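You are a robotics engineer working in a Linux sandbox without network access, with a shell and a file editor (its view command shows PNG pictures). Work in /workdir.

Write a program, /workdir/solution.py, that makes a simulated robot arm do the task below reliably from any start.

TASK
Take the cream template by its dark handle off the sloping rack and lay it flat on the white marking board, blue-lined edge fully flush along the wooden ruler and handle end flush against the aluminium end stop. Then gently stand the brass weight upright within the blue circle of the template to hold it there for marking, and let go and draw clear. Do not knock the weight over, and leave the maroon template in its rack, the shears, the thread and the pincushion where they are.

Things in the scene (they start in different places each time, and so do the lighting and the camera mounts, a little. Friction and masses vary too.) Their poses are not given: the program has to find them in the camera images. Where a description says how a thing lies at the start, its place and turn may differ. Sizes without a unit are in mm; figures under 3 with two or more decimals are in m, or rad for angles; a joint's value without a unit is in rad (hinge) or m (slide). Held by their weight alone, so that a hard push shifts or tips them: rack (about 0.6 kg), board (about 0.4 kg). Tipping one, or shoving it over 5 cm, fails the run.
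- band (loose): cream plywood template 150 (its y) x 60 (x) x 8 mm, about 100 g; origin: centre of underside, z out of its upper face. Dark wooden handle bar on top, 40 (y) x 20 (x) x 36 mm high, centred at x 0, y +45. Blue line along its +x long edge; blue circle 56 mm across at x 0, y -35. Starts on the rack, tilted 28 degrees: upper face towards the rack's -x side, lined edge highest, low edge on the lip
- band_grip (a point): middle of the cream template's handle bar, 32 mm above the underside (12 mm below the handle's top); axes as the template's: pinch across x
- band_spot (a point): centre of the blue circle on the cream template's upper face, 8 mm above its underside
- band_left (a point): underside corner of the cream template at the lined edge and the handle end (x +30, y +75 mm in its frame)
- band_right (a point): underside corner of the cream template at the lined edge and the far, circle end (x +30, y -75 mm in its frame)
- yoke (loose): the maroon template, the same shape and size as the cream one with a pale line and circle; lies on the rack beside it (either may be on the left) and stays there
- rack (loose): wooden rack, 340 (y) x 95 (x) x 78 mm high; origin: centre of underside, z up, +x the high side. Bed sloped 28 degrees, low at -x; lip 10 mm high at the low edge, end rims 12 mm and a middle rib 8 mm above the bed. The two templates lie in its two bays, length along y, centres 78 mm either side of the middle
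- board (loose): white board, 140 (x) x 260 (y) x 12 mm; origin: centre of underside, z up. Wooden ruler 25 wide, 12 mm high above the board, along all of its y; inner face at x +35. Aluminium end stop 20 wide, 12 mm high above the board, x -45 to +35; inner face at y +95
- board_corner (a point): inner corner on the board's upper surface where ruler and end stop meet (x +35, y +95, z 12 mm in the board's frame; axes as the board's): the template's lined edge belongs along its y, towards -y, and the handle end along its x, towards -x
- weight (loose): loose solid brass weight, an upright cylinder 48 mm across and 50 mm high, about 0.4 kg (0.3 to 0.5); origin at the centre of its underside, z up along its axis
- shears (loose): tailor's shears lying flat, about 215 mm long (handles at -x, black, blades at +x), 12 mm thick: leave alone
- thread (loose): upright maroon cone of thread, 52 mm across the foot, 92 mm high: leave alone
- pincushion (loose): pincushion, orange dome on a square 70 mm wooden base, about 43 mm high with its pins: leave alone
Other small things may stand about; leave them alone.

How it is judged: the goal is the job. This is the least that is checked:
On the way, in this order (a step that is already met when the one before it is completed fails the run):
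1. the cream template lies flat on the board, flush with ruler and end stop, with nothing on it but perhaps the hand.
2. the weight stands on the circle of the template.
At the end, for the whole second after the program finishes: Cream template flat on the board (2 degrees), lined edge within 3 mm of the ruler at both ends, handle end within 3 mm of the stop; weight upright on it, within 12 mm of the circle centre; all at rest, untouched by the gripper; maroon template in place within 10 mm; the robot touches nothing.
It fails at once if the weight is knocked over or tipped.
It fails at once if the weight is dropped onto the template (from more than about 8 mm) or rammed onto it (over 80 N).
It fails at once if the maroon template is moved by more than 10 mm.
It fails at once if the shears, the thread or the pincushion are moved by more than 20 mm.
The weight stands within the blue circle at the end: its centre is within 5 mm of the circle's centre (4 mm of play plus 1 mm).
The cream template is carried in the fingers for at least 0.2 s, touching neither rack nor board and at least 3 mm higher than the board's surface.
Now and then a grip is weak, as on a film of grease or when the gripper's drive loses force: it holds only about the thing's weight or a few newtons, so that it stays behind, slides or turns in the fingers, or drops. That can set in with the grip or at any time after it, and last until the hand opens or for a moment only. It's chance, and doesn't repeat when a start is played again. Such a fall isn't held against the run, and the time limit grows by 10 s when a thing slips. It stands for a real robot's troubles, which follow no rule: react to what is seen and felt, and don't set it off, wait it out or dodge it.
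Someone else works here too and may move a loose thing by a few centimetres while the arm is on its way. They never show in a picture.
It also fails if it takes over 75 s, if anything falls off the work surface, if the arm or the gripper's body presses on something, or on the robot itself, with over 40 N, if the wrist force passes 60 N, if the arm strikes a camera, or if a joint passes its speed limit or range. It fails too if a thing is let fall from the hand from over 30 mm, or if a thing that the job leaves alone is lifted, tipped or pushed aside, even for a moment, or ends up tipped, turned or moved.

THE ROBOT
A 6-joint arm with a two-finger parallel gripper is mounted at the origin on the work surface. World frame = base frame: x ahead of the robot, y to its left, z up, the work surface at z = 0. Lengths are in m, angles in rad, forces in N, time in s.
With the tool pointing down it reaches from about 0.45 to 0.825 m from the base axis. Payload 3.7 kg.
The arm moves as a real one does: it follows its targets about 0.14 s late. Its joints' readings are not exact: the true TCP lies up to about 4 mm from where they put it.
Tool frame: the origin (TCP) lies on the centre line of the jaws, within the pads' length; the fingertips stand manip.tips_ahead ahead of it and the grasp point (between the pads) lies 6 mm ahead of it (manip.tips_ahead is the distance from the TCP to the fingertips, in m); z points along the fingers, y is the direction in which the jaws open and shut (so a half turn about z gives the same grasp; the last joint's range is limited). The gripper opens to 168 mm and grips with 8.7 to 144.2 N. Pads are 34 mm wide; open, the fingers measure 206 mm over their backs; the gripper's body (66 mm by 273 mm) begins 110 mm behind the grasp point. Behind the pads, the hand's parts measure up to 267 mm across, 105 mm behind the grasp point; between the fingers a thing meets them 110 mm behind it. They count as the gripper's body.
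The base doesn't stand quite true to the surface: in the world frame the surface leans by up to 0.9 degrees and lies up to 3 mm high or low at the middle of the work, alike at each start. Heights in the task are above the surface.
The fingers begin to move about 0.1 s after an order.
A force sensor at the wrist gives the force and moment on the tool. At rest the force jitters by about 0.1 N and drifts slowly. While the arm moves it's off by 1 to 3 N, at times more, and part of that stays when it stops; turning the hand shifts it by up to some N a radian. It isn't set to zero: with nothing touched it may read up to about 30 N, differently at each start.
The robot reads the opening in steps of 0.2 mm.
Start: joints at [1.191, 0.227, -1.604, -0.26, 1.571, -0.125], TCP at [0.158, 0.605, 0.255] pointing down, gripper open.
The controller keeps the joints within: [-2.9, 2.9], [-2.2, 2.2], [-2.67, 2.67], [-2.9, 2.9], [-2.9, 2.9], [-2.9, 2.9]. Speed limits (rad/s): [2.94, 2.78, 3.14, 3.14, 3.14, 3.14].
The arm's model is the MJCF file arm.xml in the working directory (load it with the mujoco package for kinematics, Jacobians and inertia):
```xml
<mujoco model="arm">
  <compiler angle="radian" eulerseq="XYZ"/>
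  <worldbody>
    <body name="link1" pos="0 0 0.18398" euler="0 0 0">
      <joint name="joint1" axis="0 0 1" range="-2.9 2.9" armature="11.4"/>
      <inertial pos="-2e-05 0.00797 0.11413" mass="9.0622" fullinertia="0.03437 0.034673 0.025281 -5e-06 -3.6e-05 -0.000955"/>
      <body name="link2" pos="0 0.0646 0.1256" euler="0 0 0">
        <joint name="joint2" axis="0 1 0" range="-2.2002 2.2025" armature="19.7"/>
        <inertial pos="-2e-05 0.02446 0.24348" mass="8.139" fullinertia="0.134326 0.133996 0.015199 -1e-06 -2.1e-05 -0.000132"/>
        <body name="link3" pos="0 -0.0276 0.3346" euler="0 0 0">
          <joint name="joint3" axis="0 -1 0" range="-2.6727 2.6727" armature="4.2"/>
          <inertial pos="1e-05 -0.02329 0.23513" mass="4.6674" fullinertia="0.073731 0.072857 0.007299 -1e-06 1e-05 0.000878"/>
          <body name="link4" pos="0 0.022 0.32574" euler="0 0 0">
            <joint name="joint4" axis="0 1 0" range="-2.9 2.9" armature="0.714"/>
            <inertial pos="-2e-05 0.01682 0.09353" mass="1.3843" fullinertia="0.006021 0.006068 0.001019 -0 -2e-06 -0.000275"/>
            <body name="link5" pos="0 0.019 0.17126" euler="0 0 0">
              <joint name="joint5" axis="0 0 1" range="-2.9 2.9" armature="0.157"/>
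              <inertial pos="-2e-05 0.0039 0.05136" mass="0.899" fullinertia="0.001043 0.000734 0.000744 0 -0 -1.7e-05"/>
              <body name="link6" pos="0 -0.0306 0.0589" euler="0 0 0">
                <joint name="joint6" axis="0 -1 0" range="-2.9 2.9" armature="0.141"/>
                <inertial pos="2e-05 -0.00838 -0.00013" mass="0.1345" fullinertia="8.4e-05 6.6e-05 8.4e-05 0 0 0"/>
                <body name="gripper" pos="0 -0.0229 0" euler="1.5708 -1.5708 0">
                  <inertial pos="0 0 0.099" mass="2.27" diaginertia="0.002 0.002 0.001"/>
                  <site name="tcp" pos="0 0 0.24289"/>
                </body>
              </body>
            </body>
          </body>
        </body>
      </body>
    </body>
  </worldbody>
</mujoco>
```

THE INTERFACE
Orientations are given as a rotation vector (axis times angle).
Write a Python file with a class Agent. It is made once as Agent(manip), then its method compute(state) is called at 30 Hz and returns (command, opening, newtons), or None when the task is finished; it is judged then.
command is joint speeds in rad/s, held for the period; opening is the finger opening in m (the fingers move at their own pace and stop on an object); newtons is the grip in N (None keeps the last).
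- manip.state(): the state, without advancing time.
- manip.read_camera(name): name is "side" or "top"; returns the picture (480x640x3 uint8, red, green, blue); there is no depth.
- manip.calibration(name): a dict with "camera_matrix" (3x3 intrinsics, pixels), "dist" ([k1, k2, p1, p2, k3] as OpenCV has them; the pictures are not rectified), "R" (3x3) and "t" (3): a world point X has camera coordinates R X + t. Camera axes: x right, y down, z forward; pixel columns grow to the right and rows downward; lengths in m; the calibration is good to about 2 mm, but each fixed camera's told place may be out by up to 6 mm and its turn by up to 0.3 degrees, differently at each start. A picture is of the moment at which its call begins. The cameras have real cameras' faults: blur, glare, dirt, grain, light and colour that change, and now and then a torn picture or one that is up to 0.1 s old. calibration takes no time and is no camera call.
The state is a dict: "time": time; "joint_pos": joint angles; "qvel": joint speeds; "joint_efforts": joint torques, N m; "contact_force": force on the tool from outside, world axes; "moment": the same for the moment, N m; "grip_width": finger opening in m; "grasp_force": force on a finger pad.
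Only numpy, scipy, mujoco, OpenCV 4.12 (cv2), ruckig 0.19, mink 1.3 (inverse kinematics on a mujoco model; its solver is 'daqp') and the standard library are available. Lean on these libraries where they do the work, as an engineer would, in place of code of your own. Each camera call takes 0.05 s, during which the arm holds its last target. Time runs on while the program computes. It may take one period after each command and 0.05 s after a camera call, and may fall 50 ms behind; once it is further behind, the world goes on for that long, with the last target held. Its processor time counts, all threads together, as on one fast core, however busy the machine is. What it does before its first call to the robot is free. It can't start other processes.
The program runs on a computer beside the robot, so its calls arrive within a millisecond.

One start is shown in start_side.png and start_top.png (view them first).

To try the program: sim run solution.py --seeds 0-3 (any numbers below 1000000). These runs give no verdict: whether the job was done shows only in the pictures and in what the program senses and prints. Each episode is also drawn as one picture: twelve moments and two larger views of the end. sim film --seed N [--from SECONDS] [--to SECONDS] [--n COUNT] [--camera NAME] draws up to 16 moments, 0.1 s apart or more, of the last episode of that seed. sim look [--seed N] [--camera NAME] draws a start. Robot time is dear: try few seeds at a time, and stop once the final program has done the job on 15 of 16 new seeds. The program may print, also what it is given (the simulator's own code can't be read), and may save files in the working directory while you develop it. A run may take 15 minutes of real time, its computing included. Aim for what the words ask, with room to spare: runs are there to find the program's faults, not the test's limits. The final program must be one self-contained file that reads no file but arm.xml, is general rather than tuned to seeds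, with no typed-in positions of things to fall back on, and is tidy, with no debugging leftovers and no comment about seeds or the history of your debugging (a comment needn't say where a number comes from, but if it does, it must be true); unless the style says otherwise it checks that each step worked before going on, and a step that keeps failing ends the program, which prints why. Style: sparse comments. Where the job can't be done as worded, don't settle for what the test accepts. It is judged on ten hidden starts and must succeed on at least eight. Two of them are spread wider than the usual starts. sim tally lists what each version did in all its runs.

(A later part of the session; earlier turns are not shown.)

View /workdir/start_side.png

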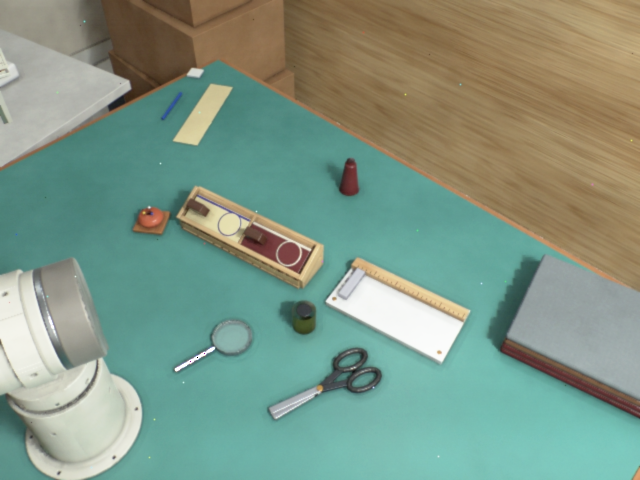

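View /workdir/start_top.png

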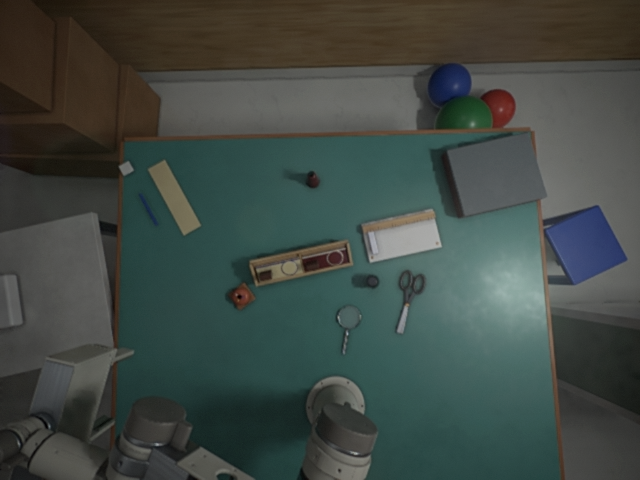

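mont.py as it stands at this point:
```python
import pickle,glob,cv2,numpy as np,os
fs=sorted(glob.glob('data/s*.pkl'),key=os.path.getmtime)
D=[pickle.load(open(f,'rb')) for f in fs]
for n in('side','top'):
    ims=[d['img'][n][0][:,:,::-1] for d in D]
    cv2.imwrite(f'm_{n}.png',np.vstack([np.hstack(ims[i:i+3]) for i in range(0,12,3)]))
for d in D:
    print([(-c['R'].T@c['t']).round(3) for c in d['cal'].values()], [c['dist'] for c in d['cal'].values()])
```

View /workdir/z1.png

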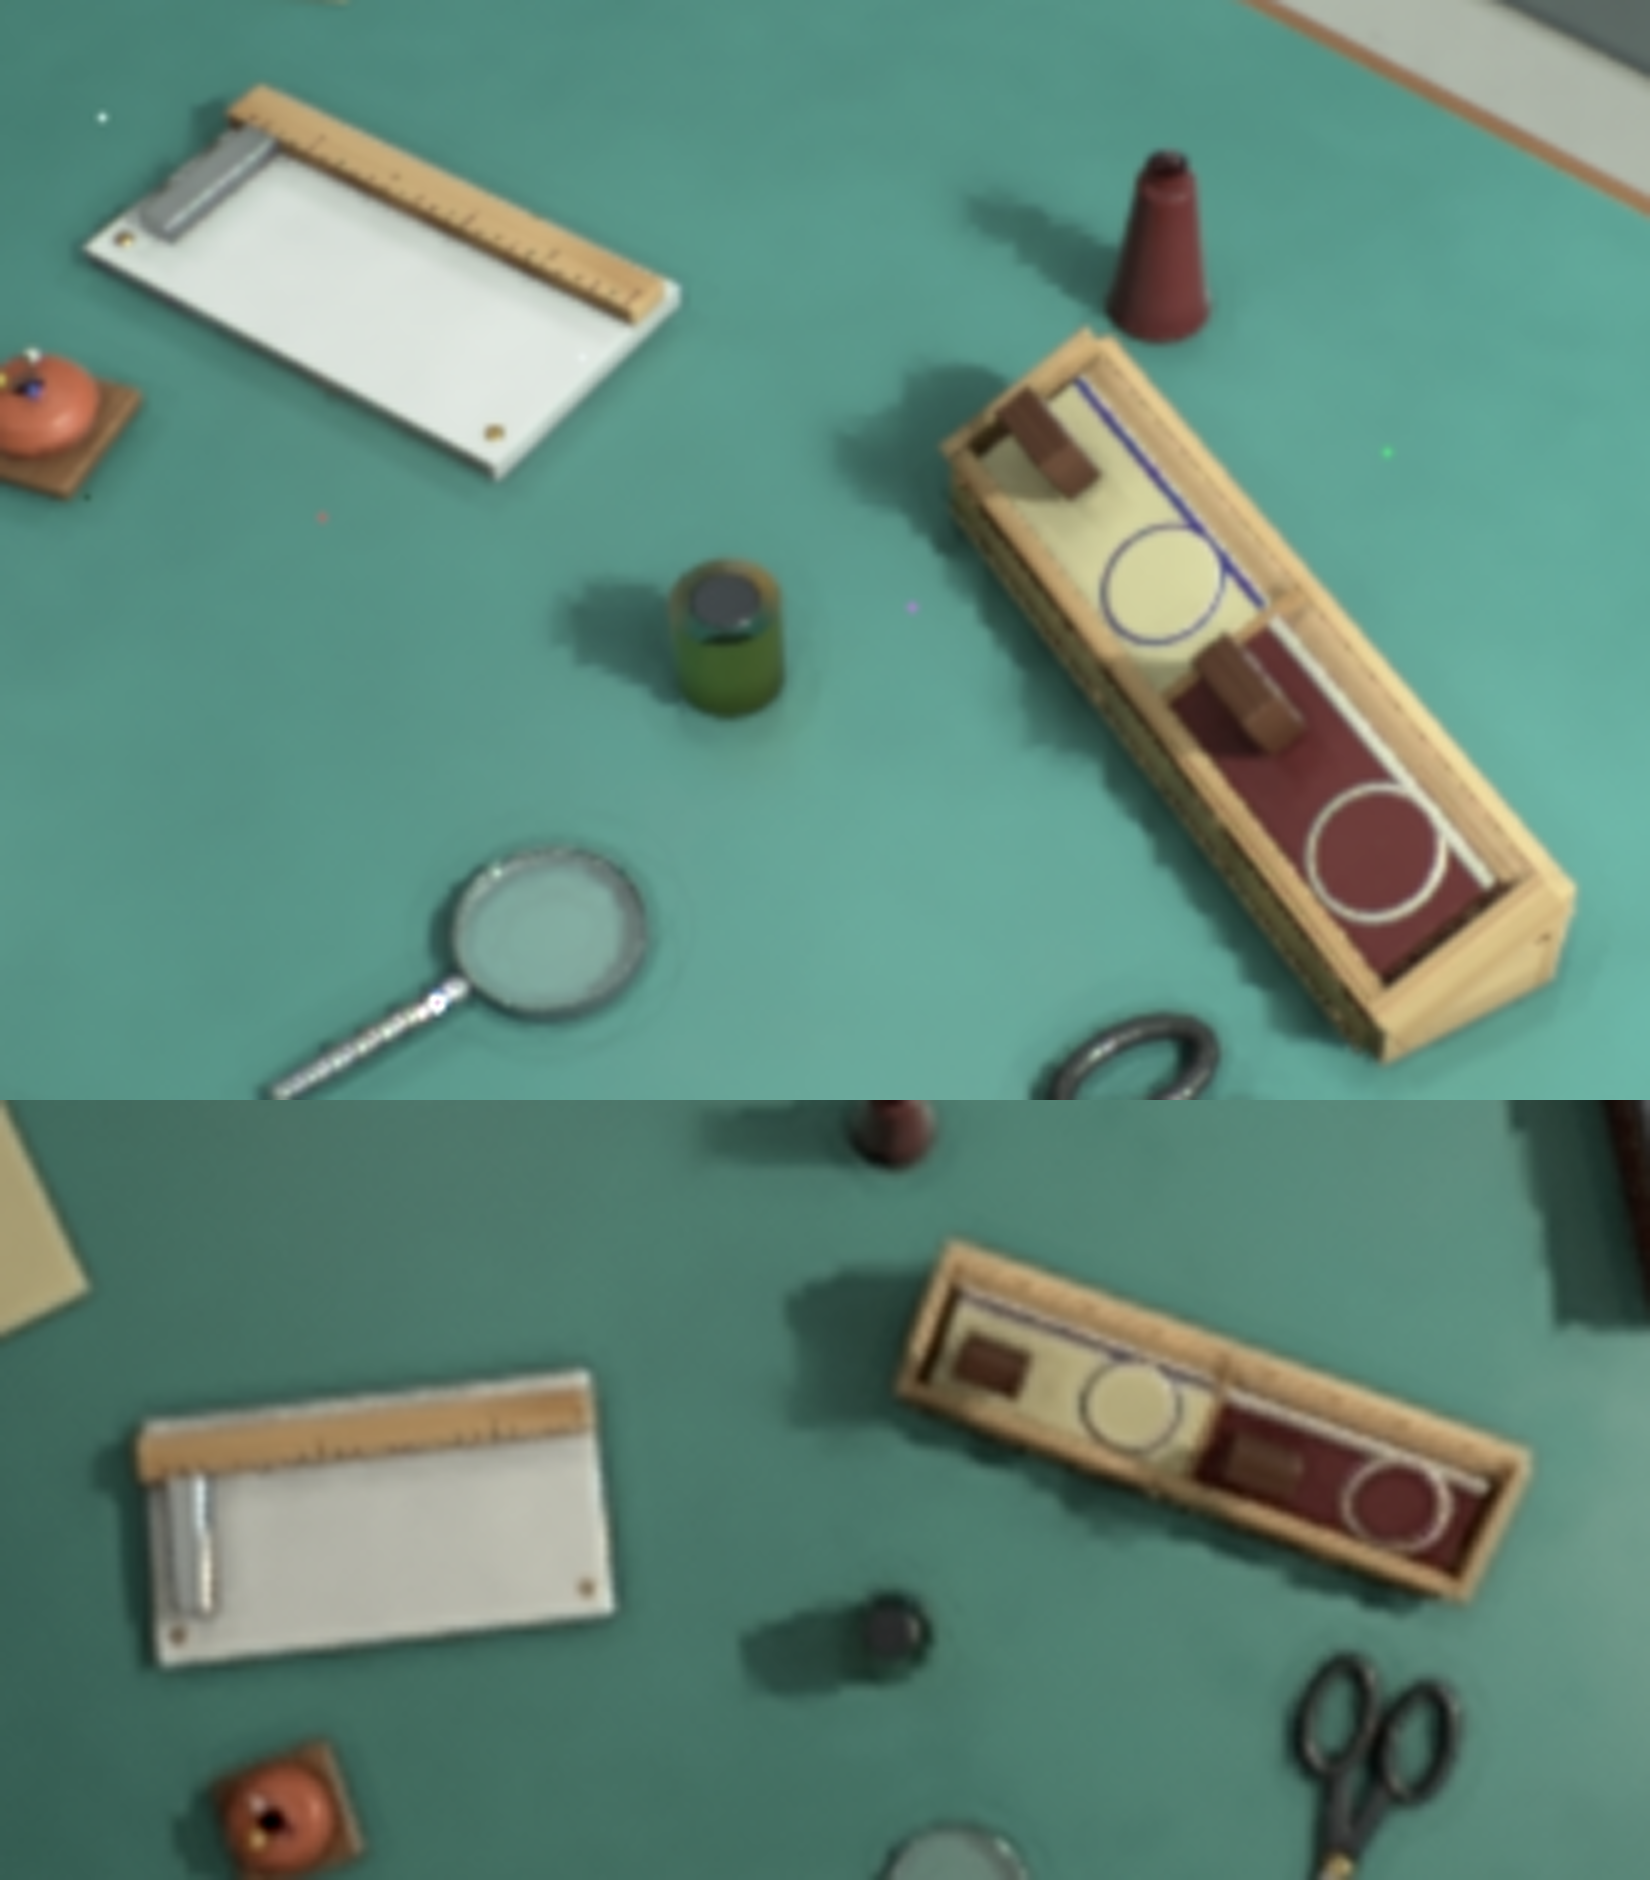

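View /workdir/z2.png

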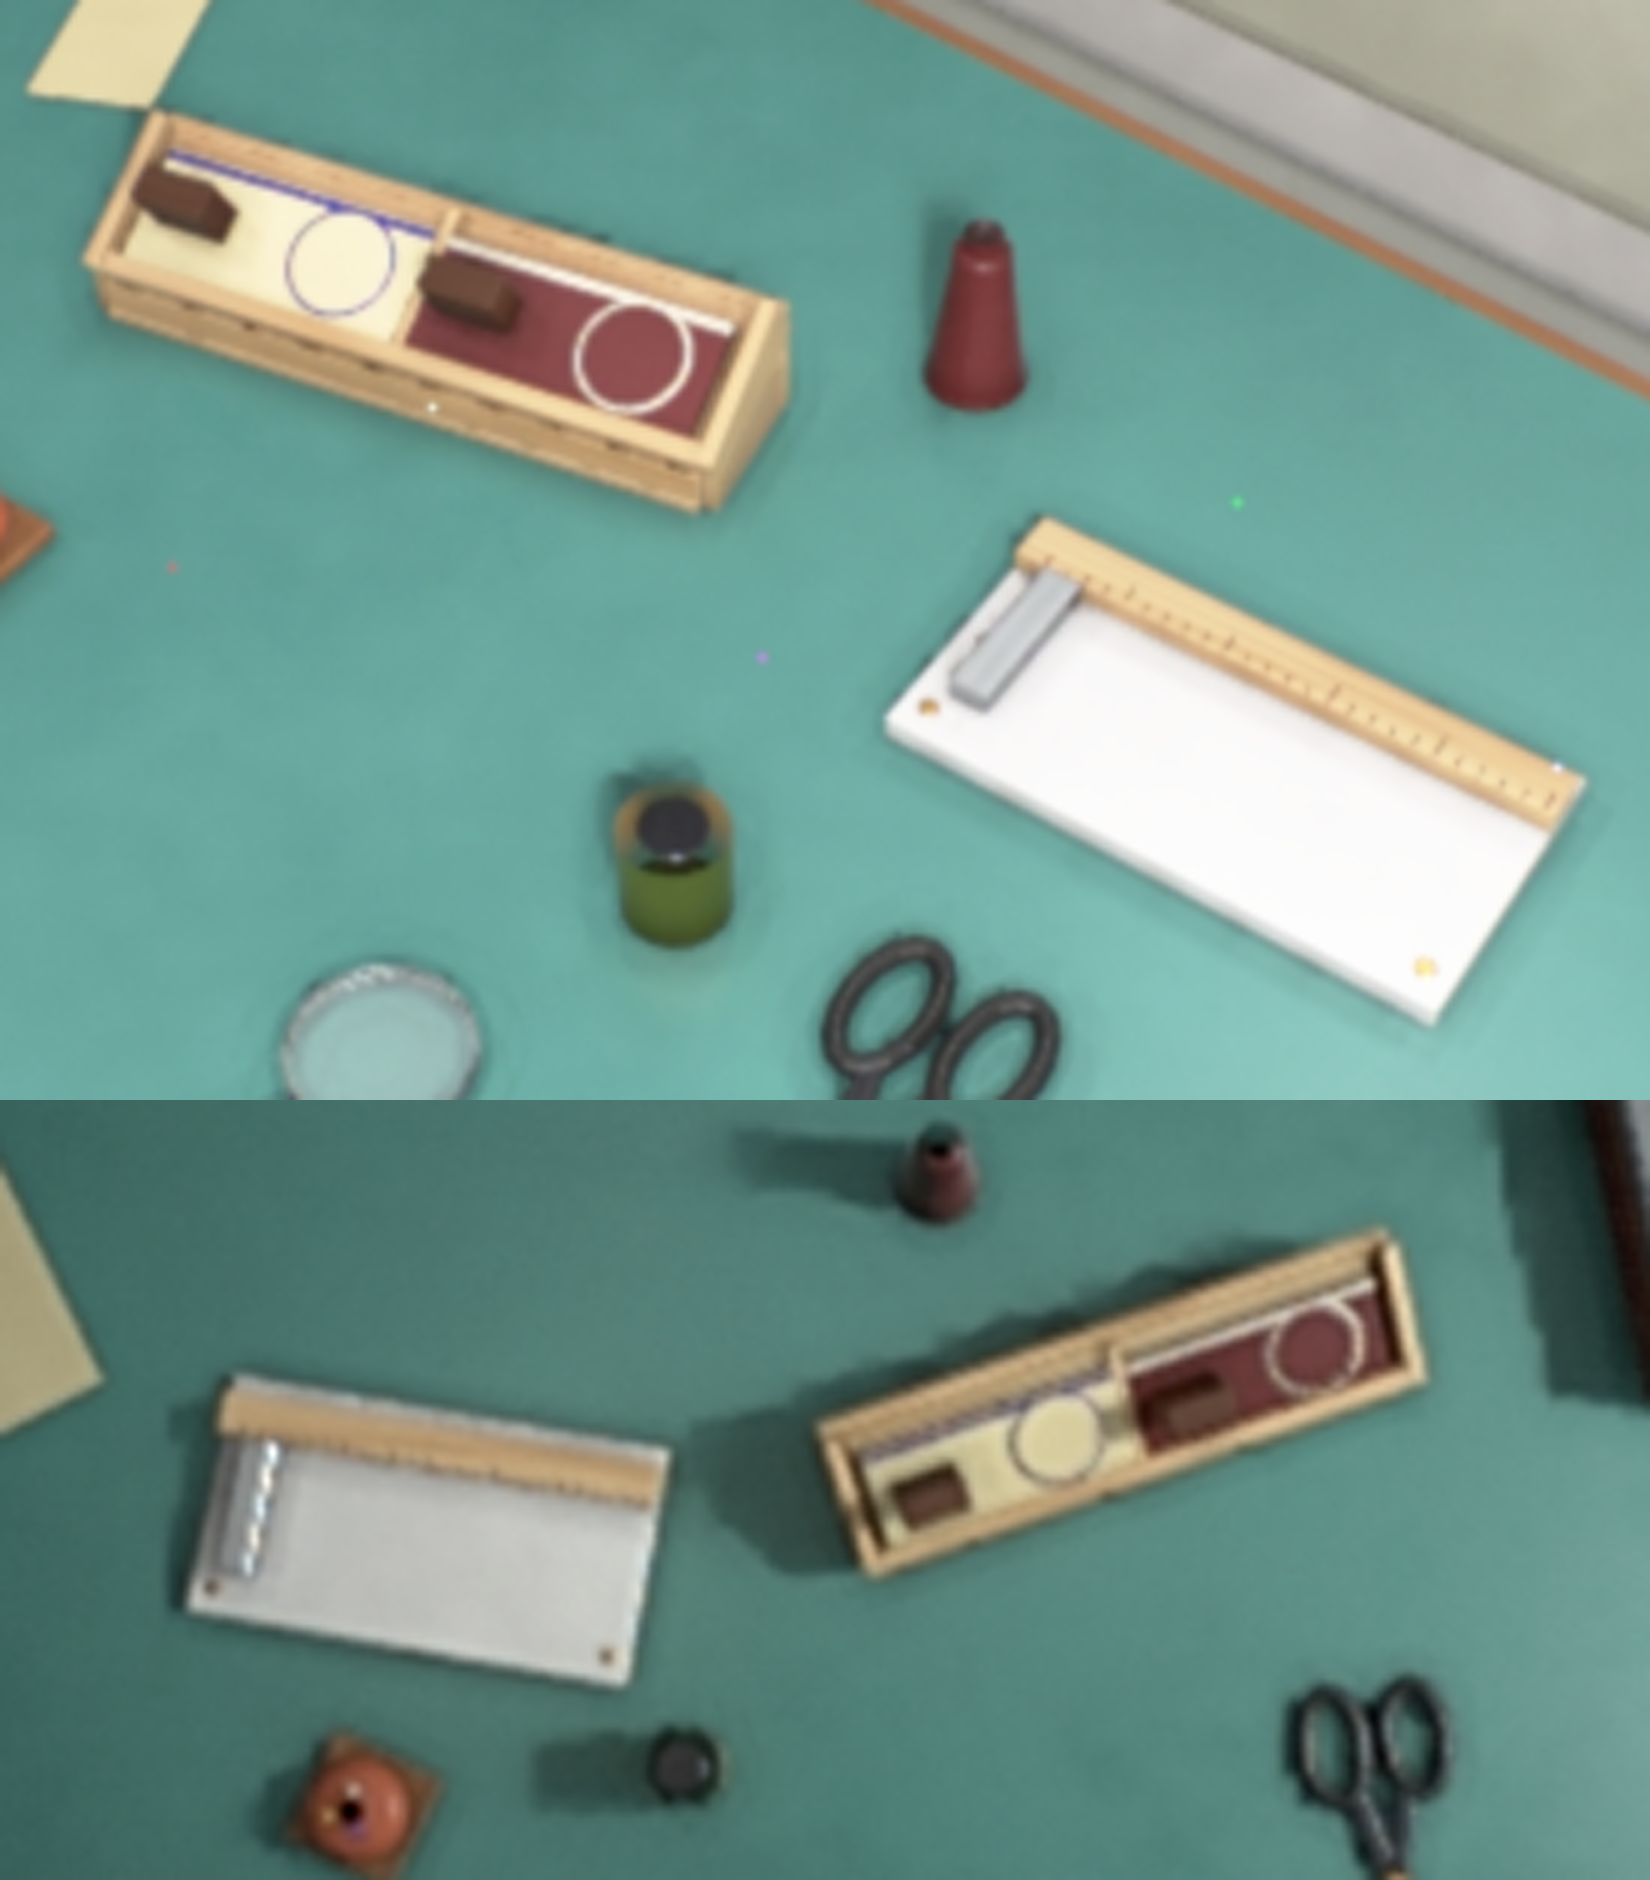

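```bash
cd /workdir; cat > vis.py <<'E'
import cv2
import numpy as np
from scipy.optimize import least_squares
from scipy.spatial.transform import Rotation

cv2.setNumThreads(1)
MM = 1e-3
SLOPE = np.radians(28)

TABLE, WHITE, WOOD, STEEL = (75, 135, 120), (215, 215, 210), (195, 160, 105), (150, 155, 155)
CREAM, BLUE, MAROON, BROWN = (205, 200, 145), (40, 45, 140), (95, 42, 42), (80, 52, 38)
OLIVE, BRASS, CAP = (55, 75, 30), (75, 80, 55), (48, 50, 52)


def pose(xyz=(0, 0, 0), rotvec=(0, 0, 0)):
    T = np.eye(4)
    T[:3, :3] = cv2.Rodrigues(np.array(rotvec, float))[0]
    T[:3, 3] = xyz
    return T


def apply(T, points):
    return np.asarray(points) @ T[:3, :3].T + T[:3, 3]


def inv(T):
    return np.linalg.inv(T)


def yaw_of(T):
    return np.arctan2(-T[0, 1], T[1, 1])


def nudged(T, step):
    """T shifted along and turned about the world axes, around its own origin."""
    out = pose(rotvec=step[3:]) @ T
    out[:3, 3] = T[:3, 3] + step[:3]
    return out


class Shape:
    """Flat coloured faces in painting order, given in mm. Faces with one tone share a colour."""

    def __init__(self):
        self.faces, self.tones, self.colours = [], [], []

    def face(self, points, colour=None, tone=None):
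        if tone is None:
            tone = len(self.colours)
            self.colours.append(colour)
        self.faces.append(np.asarray(points, float) * MM)
        self.tones.append(tone)
        return tone

    def prism(self, base, top, colour, top_colour=None, smooth=False):
        tone = None
        for i in range(len(base)):
            side = self.face([base[i - 1], base[i], top[i], top[i - 1]], np.multiply(colour, 1 if smooth else .75), tone)
            tone = side if smooth else None
        return self.face(top, top_colour or colour)

    def box(self, x, y, z, colour, frame=np.eye(4)):
        return self.prism(apply(frame, rect(x, y, z[0])), apply(frame, rect(x, y, z[1])), colour)

    def done(self):
        self.points = np.vstack(self.faces)
        self.ends = np.cumsum([0] + [len(f) for f in self.faces])
        self.normals = np.array([np.cross(f[1] - f[0], f[2] - f[1]) for f in self.faces])
        return self


def rect(x, y, z):
    return np.array([(x[0], y[0], z), (x[1], y[0], z), (x[1], y[1], z), (x[0], y[1], z)], float)


def disc(x, y, z, radius, n=24):
    a = np.arange(n) * 2 * np.pi / n
    return np.c_[x + radius * np.cos(a), y + radius * np.sin(a), np.full(n, z)]


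G = dict(ro=28.5, ri=26., l0=25., l1=29., zb=38., xb=-10., s0=-38., s1=62., rim=160., rib=2., cap=16., caph=0., foot=44., yo=170.)


def template_shape(colour, ink):
    s = Shape()
    top = s.box((-30, 30), (-75, 75), (0, 8), colour)
    line = s.face(rect((G['l0'], G['l1']), (-75, 75), 8), ink)
    s.face(disc(0, -35, 8, G['ro']), ink)
    s.face(disc(0, -35, 8, G['ri']), tone=top)
    s.box((-10, 10), (25, 65), (8, 44), BROWN)
    return s.done()


def board_shape():
    s = Shape()
    s.box((-70, 70), (-130, 130), (0, 12), WHITE)
    s.box((35, 60), (-130, 130), (12, 24), WOOD)
    s.box((-45, 35), (95, 115), (12, 24), STEEL)
    return s.done()


def rack_shape():
    s = Shape()
    bed = pose((G['xb'], 0, G['zb']), (0, -SLOPE, 0))
    s0, s1, yo = G['s0'], G['s1'], G['yo']
    top = apply(bed, rect((s0, s1), (-yo, yo), 0))
    s.prism(top * (1, 1, 0), top, WOOD)
    s.box((s0, s1), (G['rim'], yo), (0, 12), WOOD, bed)
    s.box((s0, s1), (-G['rib'], G['rib']), (0, 8), WOOD, bed)
    s.box((s0, s1), (-yo, -G['rim']), (0, 12), WOOD, bed)
    return s.done()


def lip_shape():
    s = Shape()
    s.box((G['s0'], -30), (-G['yo'], G['yo']), (0, 10), WOOD, pose((G['xb'], 0, G['zb']), (0, -SLOPE, 0)))
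    return s.done()


def weight_shape():
    s = Shape()
    s.prism(disc(0, 0, 0, 24), disc(0, 0, 50, 24), OLIVE, BRASS, smooth=True)
    s.face(disc(0, 0, 50 + G['caph'], G['cap']), CAP)
    return s.done()


def build():
    global BAND, YOKE, BOARD, RACK, LIP, WEIGHT
    BAND, YOKE = template_shape(CREAM, BLUE), template_shape(MAROON, WHITE)
    BOARD, RACK, LIP, WEIGHT = board_shape(), rack_shape(), lip_shape(), weight_shape()
build()


def bay(side):
    return pose((G['xb'] * MM, side * 78 * MM, G['zb'] * MM), (0, -SLOPE, 0))


def loaded_rack(side):
    return [(RACK, np.eye(4)), (YOKE, bay(-side)), (BAND, bay(side)), (LIP, np.eye(4))]


def placed(T, items):
    return [(shape, T @ P) for shape, P in items]


class Camera:
    def __init__(self, cal):
        self.K, self.dist = cal['camera_matrix'], cal['dist']
        self.T = np.eye(4)
        self.T[:3, :3], self.T[:3, 3] = cal['R'], cal['t']

    def project(self, points):
        p = apply(self.T, points) @ self.K.T
        return p[:, :2] / p[:, 2:]

    def centre(self):
        return inv(self.T)[:3, 3]

    def window(self, items, margin):
        uv = np.vstack([self.project(apply(T, s.points)) for s, T in items])
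        lo = np.clip(uv.min(0) - margin, 0, (630, 470)).astype(int)
        hi = np.clip(uv.max(0) + margin + 1, lo + 8, (640, 480)).astype(int)
        return lo, hi

    def paint(self, items, lo, hi, fine):
        """Tone numbers of the items over the pixel window, `fine` samples to a pixel; 0 is the table."""
        out = np.zeros((hi - lo)[::-1] * fine, np.uint8)
        first, eye = 1, self.centre()
        for s, T in items:
            uv = np.round(((self.project(apply(T, s.points)) - lo + .5) * fine - .5) * 16).astype(np.int32)
            facing = ((apply(inv(T), eye) - s.points[s.ends[:-1]]) * s.normals).sum(1) > 0
            for i in np.flatnonzero(facing):
                cv2.fillConvexPoly(out, uv[s.ends[i]:s.ends[i + 1]], first + s.tones[i], cv2.LINE_8, 4)
            first += len(s.colours)
        return out


def palette(items):
    return np.array([TABLE] + [c for s, _ in items for c in s.colours], np.float32)


def blur(image, sigma):
    return cv2.GaussianBlur(image, (0, 0), sigma, borderType=cv2.BORDER_REPLICATE)


def shade(tones, colours, fine):
    table = np.zeros((1, 256, 3), np.uint8)
    table[0, :len(colours)] = np.clip(colours + .5, 0, 255)
    image = cv2.LUT(cv2.merge([tones] * 3), table)
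    return cv2.resize(image, None, fx=1 / fine, fy=1 / fine, interpolation=cv2.INTER_AREA).astype(np.float32)


def logged(image):
    return cv2.log(image + 20)


def detail(image, seen, sigma):
    """The image less its local mean, which takes out the light's strength and colour."""
    seen = seen[..., None]
    return (image - blur(image * seen, sigma) / (blur(seen, sigma)[..., None] + 1e-3)) * seen


class View:
    """One camera's picture and the part of it that the arm leaves free."""

    def __init__(self, camera, frames, seen=None):
        self.camera = camera
        image = cv2.undistort(np.median(frames, axis=0).astype(np.float32), camera.K, camera.dist)
        self.image = image * (np.float32(TABLE[1]) / max(np.median(image[160:340, 180:460, 1]), 5))
        self.image *= np.float32(.8)
        self.seen = np.ones(image.shape[:2], np.float32) if seen is None else seen


def search(views, items, centre, reach, yaws, cell=5 * MM, behind=()):
    """Best level placing of the items within `reach` of `centre`, by correlation on a plan view."""
    points = np.vstack([apply(T, s.points) for s, T in items])
    height = centre[2] + points[:, 2].mean()
    half = int(np.linalg.norm(points[:, :2], axis=1).max() / cell) + 8
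    steps = np.ceil(np.broadcast_to(reach, 2) / cell).astype(int)
    sigma = 4 + half / 12

    def plan(camera, image, n, lo=(0, 0), border=cv2.BORDER_REPLICATE):
        gx, gy = np.meshgrid(*(np.arange(-k, k + 1) * cell for k in n))
        uv = camera.project(np.c_[gx.ravel() + centre[0], gy.ravel() + centre[1], np.full(gx.size, height)]) - lo
        return cv2.remap(image, uv.reshape(*gx.shape, 2).astype(np.float32), None, cv2.INTER_LINEAR, borderMode=border)

    def features(image, seen):
        d = detail(logged(image), seen, sigma)
        return blur(d - np.float32(.65) * d.mean(2, keepdims=True), .8)

    plans = []
    for v in views:
        seen = plan(v.camera, v.seen, steps + half, border=cv2.BORDER_CONSTANT)
        f = features(plan(v.camera, blur(v.image, .7), steps + half), seen)
        plans.append((f, (f * f).sum(2)))
    best = (-np.inf, None)
    for yaw in yaws:
        T = pose(centre, (0, 0, yaw))
        trial, total = placed(T, items), 0
        for v, (f, energy) in zip(views, plans):
            lo, hi = v.camera.window(trial, 4)
            tones = v.camera.paint(trial, lo, hi, 1)
            drawn = plan(v.camera, blur(shade(tones, palette(trial), 1), .9), (half, half), lo)
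            near = cv2.dilate(plan(v.camera, np.float32(tones > 0), (half, half), lo), np.ones((5, 5)))
            model = features(drawn, np.ones_like(near)) * near[..., None]
            power = (model * model).sum()
            score = cv2.matchTemplate(f, model, cv2.TM_CCORR) / np.sqrt(
                (cv2.matchTemplate(energy, near, cv2.TM_CCORR) + .1 * power) * power + 1e-9)
            total = total + (score + cv2.dilate(score, np.ones((3, 3)))) / (2 * len(views))
        _, top, _, at = cv2.minMaxLoc(total)
        if top > best[0]:
            best = (top, nudged(T, np.r_[(np.array(at) - steps) * cell, 0, 0, 0, 0]))
    return best


LEVEL = (.03, .03, 0, 0, 0, .3)
FREE = (.03, .03, .02, .3, .3, .3)
FINE = 4
DBG = {}

def fit(views, items, T, spread=LEVEL, under=(), over=(), blurs=(2.2, 2.2, 1.5, 1.5, 1, 1, 1, 1)):
    """Pose that makes the drawn items match the pictures, and how alike they then are (1 at best)."""
    spread = np.array(spread)
    axes = np.flatnonzero(spread)
    size = max(np.abs(apply(P, s.points)).max() for s, P in items)
    probe = np.diag([1.5 * MM] * 3 + [2 * MM / size] * 3)[axes]
    moved = np.zeros(len(axes))

    def scene(T):
        return [*under, *placed(T, items), *over]

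    for sigma in blurs:
        H = np.diag((probe.sum(1) / spread[axes]) ** 2)
        g = -H @ moved
        alike, cost = [], 0
        for v in views:
            lo, hi = v.camera.window(placed(T, items), 9)
            crop = np.s_[lo[1]:hi[1], lo[0]:hi[0]]
            own = np.uint8(v.camera.paint(placed(T, items), lo, hi, 1) > 0)
            seen = v.seen[crop] * cv2.dilate(own, np.ones((11, 11)))
            if (own * seen).sum() < .2 * own.sum() + 10:
                continue
            image = blur(v.image[crop], np.sqrt(sigma ** 2 - .75))
            tones = v.camera.paint(scene(T), lo, hi, FINE)
            nominal = palette(scene(T))
            colours = face_colours(tones, nominal, image, seen, sigma)

            def draw(tones, colours):
                return logged(blur(shade(tones, colours, FINE), sigma))

            drawn = draw(tones, colours)
            r = detail(logged(image) - drawn, seen, 3 * sigma)
            J = np.array([detail(draw(v.camera.paint(scene(nudged(T, p)), lo, hi, FINE), colours)
                                 - draw(v.camera.paint(scene(nudged(T, -p)), lo, hi, FINE), colours),
                                 seen, 3 * sigma).ravel() / 2 for p in probe])
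            r -= .5 * r.mean(2, keepdims=True)
            J = J.reshape(len(axes), -1, 3)
            J = (J - .5 * J.mean(2, keepdims=True)).reshape(len(axes), -1)
            e = (r * r).sum(2)
            noise = np.percentile(e[seen > 0], 75) + 1e-4
            w = np.repeat(1 / (2 * noise + e).ravel(), 3) / (4 * sigma ** 2)
            H = H + (J * w) @ J.T
            g = g + (J * w) @ r.ravel()
            a, b = detail(logged(image), seen, 4), detail(draw(tones, nominal), seen, 4)
            a, b = (c - .5 * c.mean(2, keepdims=True) for c in (a, b))
            alike.append((a * b).sum() / np.sqrt((a * a).sum() * (b * b).sum() + 1e-9))
            DBG[id(v.camera)] = (image, np.exp(drawn) - 20, r); cost += np.log(e[seen > 0] + .002).mean()
        if not alike:
            return T, 0.
        step = np.clip(1.3 * np.linalg.solve(H, g), -3, 3)
        moved += step
        T = nudged(T, step @ probe)
    DBG['cost'] = cost; DBG['step'] = step
    return T, float(np.mean(alike))


def face_colours(tones, nominal, image, seen, sigma):
    """Least-squares colour of each tone in the picture, drawn towards its nominal colour."""
    h, w = seen.shape
    pixel = (np.arange(h * FINE) // FINE * w)[:, None] + np.arange(w * FINE) // FINE
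    used = np.flatnonzero(np.bincount(tones.ravel()))
    rank = np.zeros(256, int)
    rank[used] = np.arange(len(used))
    cover = np.bincount((pixel * len(used) + rank[tones]).ravel(), minlength=h * w * len(used))
    cover = blur(cover.reshape(h, w, -1).astype(np.float32) / FINE ** 2, sigma).reshape(h, w, -1)
    A, b = cover[seen > 0], image[seen > 0]
    colours = nominal * (b.sum(0) / (A @ nominal[used]).sum(0))
    pull = np.eye(len(used)) * sigma ** 3
    colours[used] = np.linalg.solve(A.T @ A + pull, A.T @ b + pull @ colours[used])
    return colours
E
cat > t1.py <<'E'
import os; os.environ['OPENBLAS_NUM_THREADS']='1'
import pickle,glob,time,vis
from vis import *
np.set_printoptions(precision=1,suppress=True,linewidth=200)
fs=sorted(glob.glob('data/s*.pkl'),key=os.path.getmtime)
I=np.eye(4); res=[]; rows=[]
for k,f in enumerate(fs):
    d=pickle.load(open(f,'rb'))
    V=[View(Camera(d['cal'][n]),d['img'][n][:3]) for n in('side','top')]
    t=time.process_time(); c=np.array([.62,0,0]); R=(.3,.5); Y=np.radians(np.arange(-90,91,7.5))
    b=search(V,[(BOARD,I)],c,R,Y,cell=7*MM)
    r=[search(V,loaded_rack(s),c,R,Y,cell=7*MM) for s in(1,-1)]; s=1 if r[0][0]>r[1][0] else -1
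    w=search(V,[(WEIGHT,I)],c,R,[0],cell=4*MM)
    print(k,'%.2f'%(time.process_time()-t),'board %.2f rack %.2f %.2f w %.2f'%(b[0],r[0][0],r[1][0],w[0]))
    out={'side':s}; tiles=[]
    for name,items,T,sp in(('board',[(BOARD,I)],b[1],LEVEL),('rack',loaded_rack(s),r[s<0][1],LEVEL),('weight',[(WEIGHT,I)],w[1],(.03,.03,0,0,0,0))):
        t=time.process_time();P=[]
        for v in V:
            Tf,a=fit([v],items,T,sp);P.append(Tf)
            print('   ',name,Tf[:2,3]*1e3,'%.2f'%np.degrees(yaw_of(Tf)),'%.2f'%a,(Tf-T)[:2,3]*1e3,DBG['step'],end='')
            im,dr,rr=DBG[id(v.camera)]
            tl=np.zeros((160,170*3,3),np.uint8)
            for j,x in enumerate((im,dr,128+rr*400)):
                x=np.clip(x,0,255)[:160,:170]; tl[:x.shape[0],170*j:170*j+x.shape[1]]=x
            tiles.append(tl)
        print(' diff',(P[0]-P[1])[:2,3]*1e3,'%.2f'%np.degrees(yaw_of(P[0])-yaw_of(P[1])),'t %.2f'%(time.process_time()-t)); out[name]=P
    res.append(out); rows.append(np.hstack([np.vstack(tiles[0::2]),np.vstack(tiles[1::2])]))
pickle.dump(res,open('init.pkl','wb'))
cv2.imwrite('o.png',cv2.resize(np.vstack([rows[7],rows[6]])[:,:,::-1],None,fx=2,fy=2,interpolation=cv2.INTER_CUBIC))
E
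python t1.py
```

View /workdir/o.png

```text
0 6.88 board 0.83 rack 0.69 0.54 w 0.68
    board [ 646.7 -168. ] 5.85 0.73 [-8.3  0. ] [0. 0. 0.]    board [ 655.6 -168.6] 5.69 0.81 [ 0.6 -0.6] [ 0. -0.  0.] diff [-8.9  0.7] 0.17 t 1.13
    rack [632.7 203.4] 15.23 0.57 [-1.3  0.4] [ 0.2  0.1 -0. ]    rack [634.8 199.9] 14.39 0.60 [ 0.8 -3.1] [-0.1 -0.2  0. ] diff [-2.1  3.6] 0.84 t 1.18
    weight [ 478.5 -142.6] -0.00 0.71 [-5.5 -2.6] [0. 0.]    weight [ 485.4 -141.8] -0.00 0.57 [ 1.4 -1.8] [-0. -0.] diff [-6.9 -0.7] 0.00 t 0.10
1 6.67 board 0.81 rack 0.55 0.78 w 0.68
    board [ 553.  -262.1] -10.95 0.75 [3.  3.9] [ 0.   0.1 -0. ]    board [ 549.5 -270.3] -11.16 0.79 [-0.5 -4.3] [-0. -0.  0.] diff [3.4 8.2] 0.22 t 0.99
    rack [637.9 266.8] -1.69 0.41 [3.9 7.8] [ 0.3  0.2 -0.3]    rack [633.5 258.6] -1.31 0.68 [-0.5 -0.4] [-0.1  0.1  0. ] diff [4.4 8.2] -0.38 t 1.09
    weight [487.1 -25.5] -0.00 0.72 [-0.9  2.5] [ 0. -0.]    weight [485.  -32.9] -0.00 0.61 [-3.  -4.9] [ 0.  -0.1] diff [2.1 7.3] 0.00 t 0.13
2 6.73 board 0.84 rack 0.53 0.72 w 0.60
    board [538.  267.1] -2.37 0.78 [ 2.  -5.9] [ 0.  -0.4  0. ]    board [535.4 282.9] -2.06 0.79 [-0.6  9.9] [-0.   0.  -0.1] diff [  2.6 -15.8] -0.30 t 0.63
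    rack [ 639.9 -118.9] -0.99 0.36 [-1.1 -6.9] [-0.3 -0.2  0.2]    rack [ 637.9 -108.1] -0.37 0.65 [-3.1  3.9] [-0.1  0.   0. ] diff [  2.  -10.7] -0.62 t 1.06
    weight [ 503.6 -149.5] -0.00 0.72 [-0.4 -9.5] [0. 0.]    weight [ 499.5 -134.3] -0.00 0.44 [-4.5  5.7] [-0. -0.] diff [  4.1 -15.2] 0.00 t 0.20
3 6.94 board 0.87 rack 0.75 0.53 w 0.67
    board [600.9 221. ] -0.63 0.80 [1.9 4. ] [-0. -0.  0.]    board [601.1 218.4] -0.86 0.83 [2.1 1.4] [-0. -0.  0.] diff [-0.2  2.6] 0.23 t 0.44
    rack [ 488.  -218.8] -13.15 0.23 [-6.  -1.8] [-0.1 -0.   0. ]    rack [ 484.3 -220.2] -13.70 0.42 [-9.7 -3.2] [-0.3 -0.  -0. ] diff [3.8 1.4] 0.55 t 1.26
    weight [404.7 126.3] -0.00 0.82 [-3.3  2.3] [-0. -0.]    weight [405.5 125. ] -0.00 0.54 [-2.5  1. ] [ 0.  -0.1] diff [-0.9  1.3] 0.00 t 0.13
4 5.89 board 0.86 rack 0.77 0.55 w 0.69
    board [548.5 259.8] -8.53 0.73 [-1.5  0.8] [ 0.   0.1 -0. ]    board [548.2 258.8] -8.52 0.81 [-1.8 -0.2] [-0.  -0.1 -0. ] diff [0.3 0.9] -0.02 t 0.82
    rack [ 631.6 -141.4] 22.06 0.33 [-2.4  5.6] [-0.1 -0.   0.2]    rack [ 632.3 -146.3] 20.60 0.67 [-1.7  0.7] [-0.  -0.  -0.1] diff [-0.7  4.9] 1.46 t 1.39
    weight [413.7 103. ] -0.00 0.78 [-2.3 -1. ] [ 0. -0.]    weight [413.6 101.6] -0.00 0.63 [-2.4 -2.4] [ 0.  -0.1] diff [0.2 1.4] 0.00 t 0.16
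5 6.16 board 0.78 rack 0.73 0.50 w 0.66
    board [509.3 250.5] -11.13 0.64 [1.3 5.5] [ 0.2  0.6 -0.1]    board [502.1 245.5] -10.78 0.69 [-5.9  0.5] [-0.  -0.  -0.1] diff [7.2 5. ] -0.36 t 0.83
    rack [ 578.1 -178.1] -7.46 0.23 [0.1 3.9] [ 0.   0.1 -0. ]    rack [ 569.8 -187.1] -7.40 0.44 [-8.2 -5.1] [-0.2  0.  -0.1] diff [8.2 9. ] -0.06 t 1.47
    weight [455.1  66. ] -0.00 0.76 [3.1 6. ] [0. 0.]    weight [444.5  57.3] -0.00 0.60 [-7.5 -2.7] [ 0. -0.] diff [10.6  8.7] 0.00 t 0.16
6 5.15 board 0.84 rack 0.78 0.57 w 0.70
    board [ 643.7 -223. ] 5.77 0.91 [2.7 1. ] [0. 0. 0.]    board [ 636.1 -227.2] 5.43 0.70 [-4.9 -3.2] [-0.1  0.   0. ] diff [7.5 4.2] 0.33 t 0.98
    rack [601.3 218.6] 16.21 0.41 [2.3 1.6] [-0. -0.  0.]    rack [602.8 213.2] 15.88 0.71 [ 3.8 -3.8] [-0. -0.  0.] diff [-1.6  5.3] 0.33 t 1.17
    weight [433.7 -90.5] -0.00 0.79 [-2.3 -2.5] [-0. -0.]    weight [431.3 -94.2] -0.00 0.62 [-4.7 -6.2] [-0.  -0.1] diff [2.4 3.8] 0.00 t 0.21
7 6.60 board 0.87 rack 0.70 0.50 w 0.67
    board [499.7 288.6] 8.50 0.79 [-1.3  8.6] [ 0. -0.  0.]    board [500.2 281.4] 8.42 0.85 [-0.8  1.4] [-0.  0. -0.] diff [-0.5  7.2] 0.08 t 0.80
    rack [ 572.4 -184.3] -18.08 0.51 [1.4 4.7] [ 0.4 -0.  -0.2]    rack [ 562.6 -192.5] -18.97 0.42 [-8.4 -3.5] [-0.2 -0.2  0.1] diff [9.8 8.2] 0.89 t 1.56
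    weight [441.3  -9.8] -0.00 0.79 [-2.7  2.2] [-0. -0.]    weight [440.2 -17.5] -0.00 0.60 [-3.8 -5.5] [ 0.  -0.1] diff [1.  7.7] 0.00 t 0.17
8 6.71 board 0.81 rack 0.77 0.52 w 0.62
    board [ 648.3 -218.9] 12.57 0.73 [ 0.3 -1.9] [0. 0. 0.]    board [ 649.7 -215.5] 12.33 0.77 [1.7 1.5] [-0.  0. -0.] diff [-1.4 -3.4] 0.25 t 0.72
    rack [515.8  95.9] -7.29 0.35 [-6.2 -2.1] [-0.4 -0.1  0.1]    rack [517.1  99.4] -6.71 0.53 [-4.9  1.4] [-0.4  0.1 -0. ] diff [-1.3 -3.6] -0.58 t 1.03
    weight [410.6 131.1] -0.00 0.78 [-1.4 -0.9] [-0. -0.]    weight [413.1 135.8] -0.00 0.59 [1.1 3.8] [-0.  -0.1] diff [-2.5 -4.7] 0.00 t 0.16
9 7.21 board 0.82 rack 0.56 0.76 w 0.64
    board [588.7 207.6] -3.97 0.80 [-3.3  4.6] [-0.  0.  0.]    board [589.3 196. ] -4.25 0.80 [-2.7 -7. ] [-0. -0.  0.] diff [-0.5 11.6] 0.28 t 0.82
    rack [ 548.3 -236.7] -23.12 0.27 [-1.7  8.3] [-0.2  0.1 -0. ]    rack [ 545.2 -245.7] -23.04 0.41 [-4.8 -0.7] [-0.3 -0.2  0.1] diff [3.1 9.1] -0.08 t 1.39
    weight [437.7  24.6] -0.00 0.74 [-2.3  0.6] [-0. -0.]    weight [437.1  16.2] -0.00 0.59 [-2.9 -7.8] [ 0.1 -0.1] diff [0.5 8.4] 0.00 t 0.14
10 6.58 board 0.84 rack 0.53 0.74 w 0.63
    board [587.  235.7] 7.32 0.91 [-5.   4.7] [-0.   0.1  0. ]    board [599.2 230.5] 7.08 0.80 [ 7.2 -0.5] [-0.1  0.  -0. ] diff [-12.2   5.2] 0.25 t 0.77
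    rack [ 610.3 -159.8] -11.56 0.54 [-2.7  1.2] [ 0.3 -0.1  0.5]    rack [ 615.9 -167.8] -12.08 0.71 [ 2.9 -6.8] [-0. -0. -0.] diff [-5.6  8.1] 0.52 t 1.29
    weight [426.  -44.3] -0.00 0.76 [-6.  -0.3] [-0. -0.]    weight [438.2 -48.4] -0.00 0.63 [ 6.2 -4.4] [ 0.  -0.1] diff [-12.2   4. ] 0.00 t 0.19
11 6.81 board 0.75 rack 0.56 0.76 w 0.63
    board [ 581.7 -237.2] -9.16 0.76 [3.7 0.8] [ 0.   0.1 -0.1]    board [ 569.9 -238.1] -9.20 0.79 [-8.1 -0.1] [0.  0.1 0. ] diff [11.8  0.9] 0.05 t 0.86
    rack [519.9  70.5] -37.32 0.40 [4.9 7.5] [-0.  0.  0.]    rack [507.   63.9] -37.58 0.54 [-8.   0.9] [-0.2  0.2  0.1] diff [13.   6.6] 0.25 t 0.81
    weight [421.1 189.1] -0.00 0.87 [5.1 5.1] [0. 0.]    weight [410.5 182.2] -0.00 0.61 [-5.5 -1.8] [ 0.  -0.1] diff [10.6  6.9] 0.00 t 0.19
```

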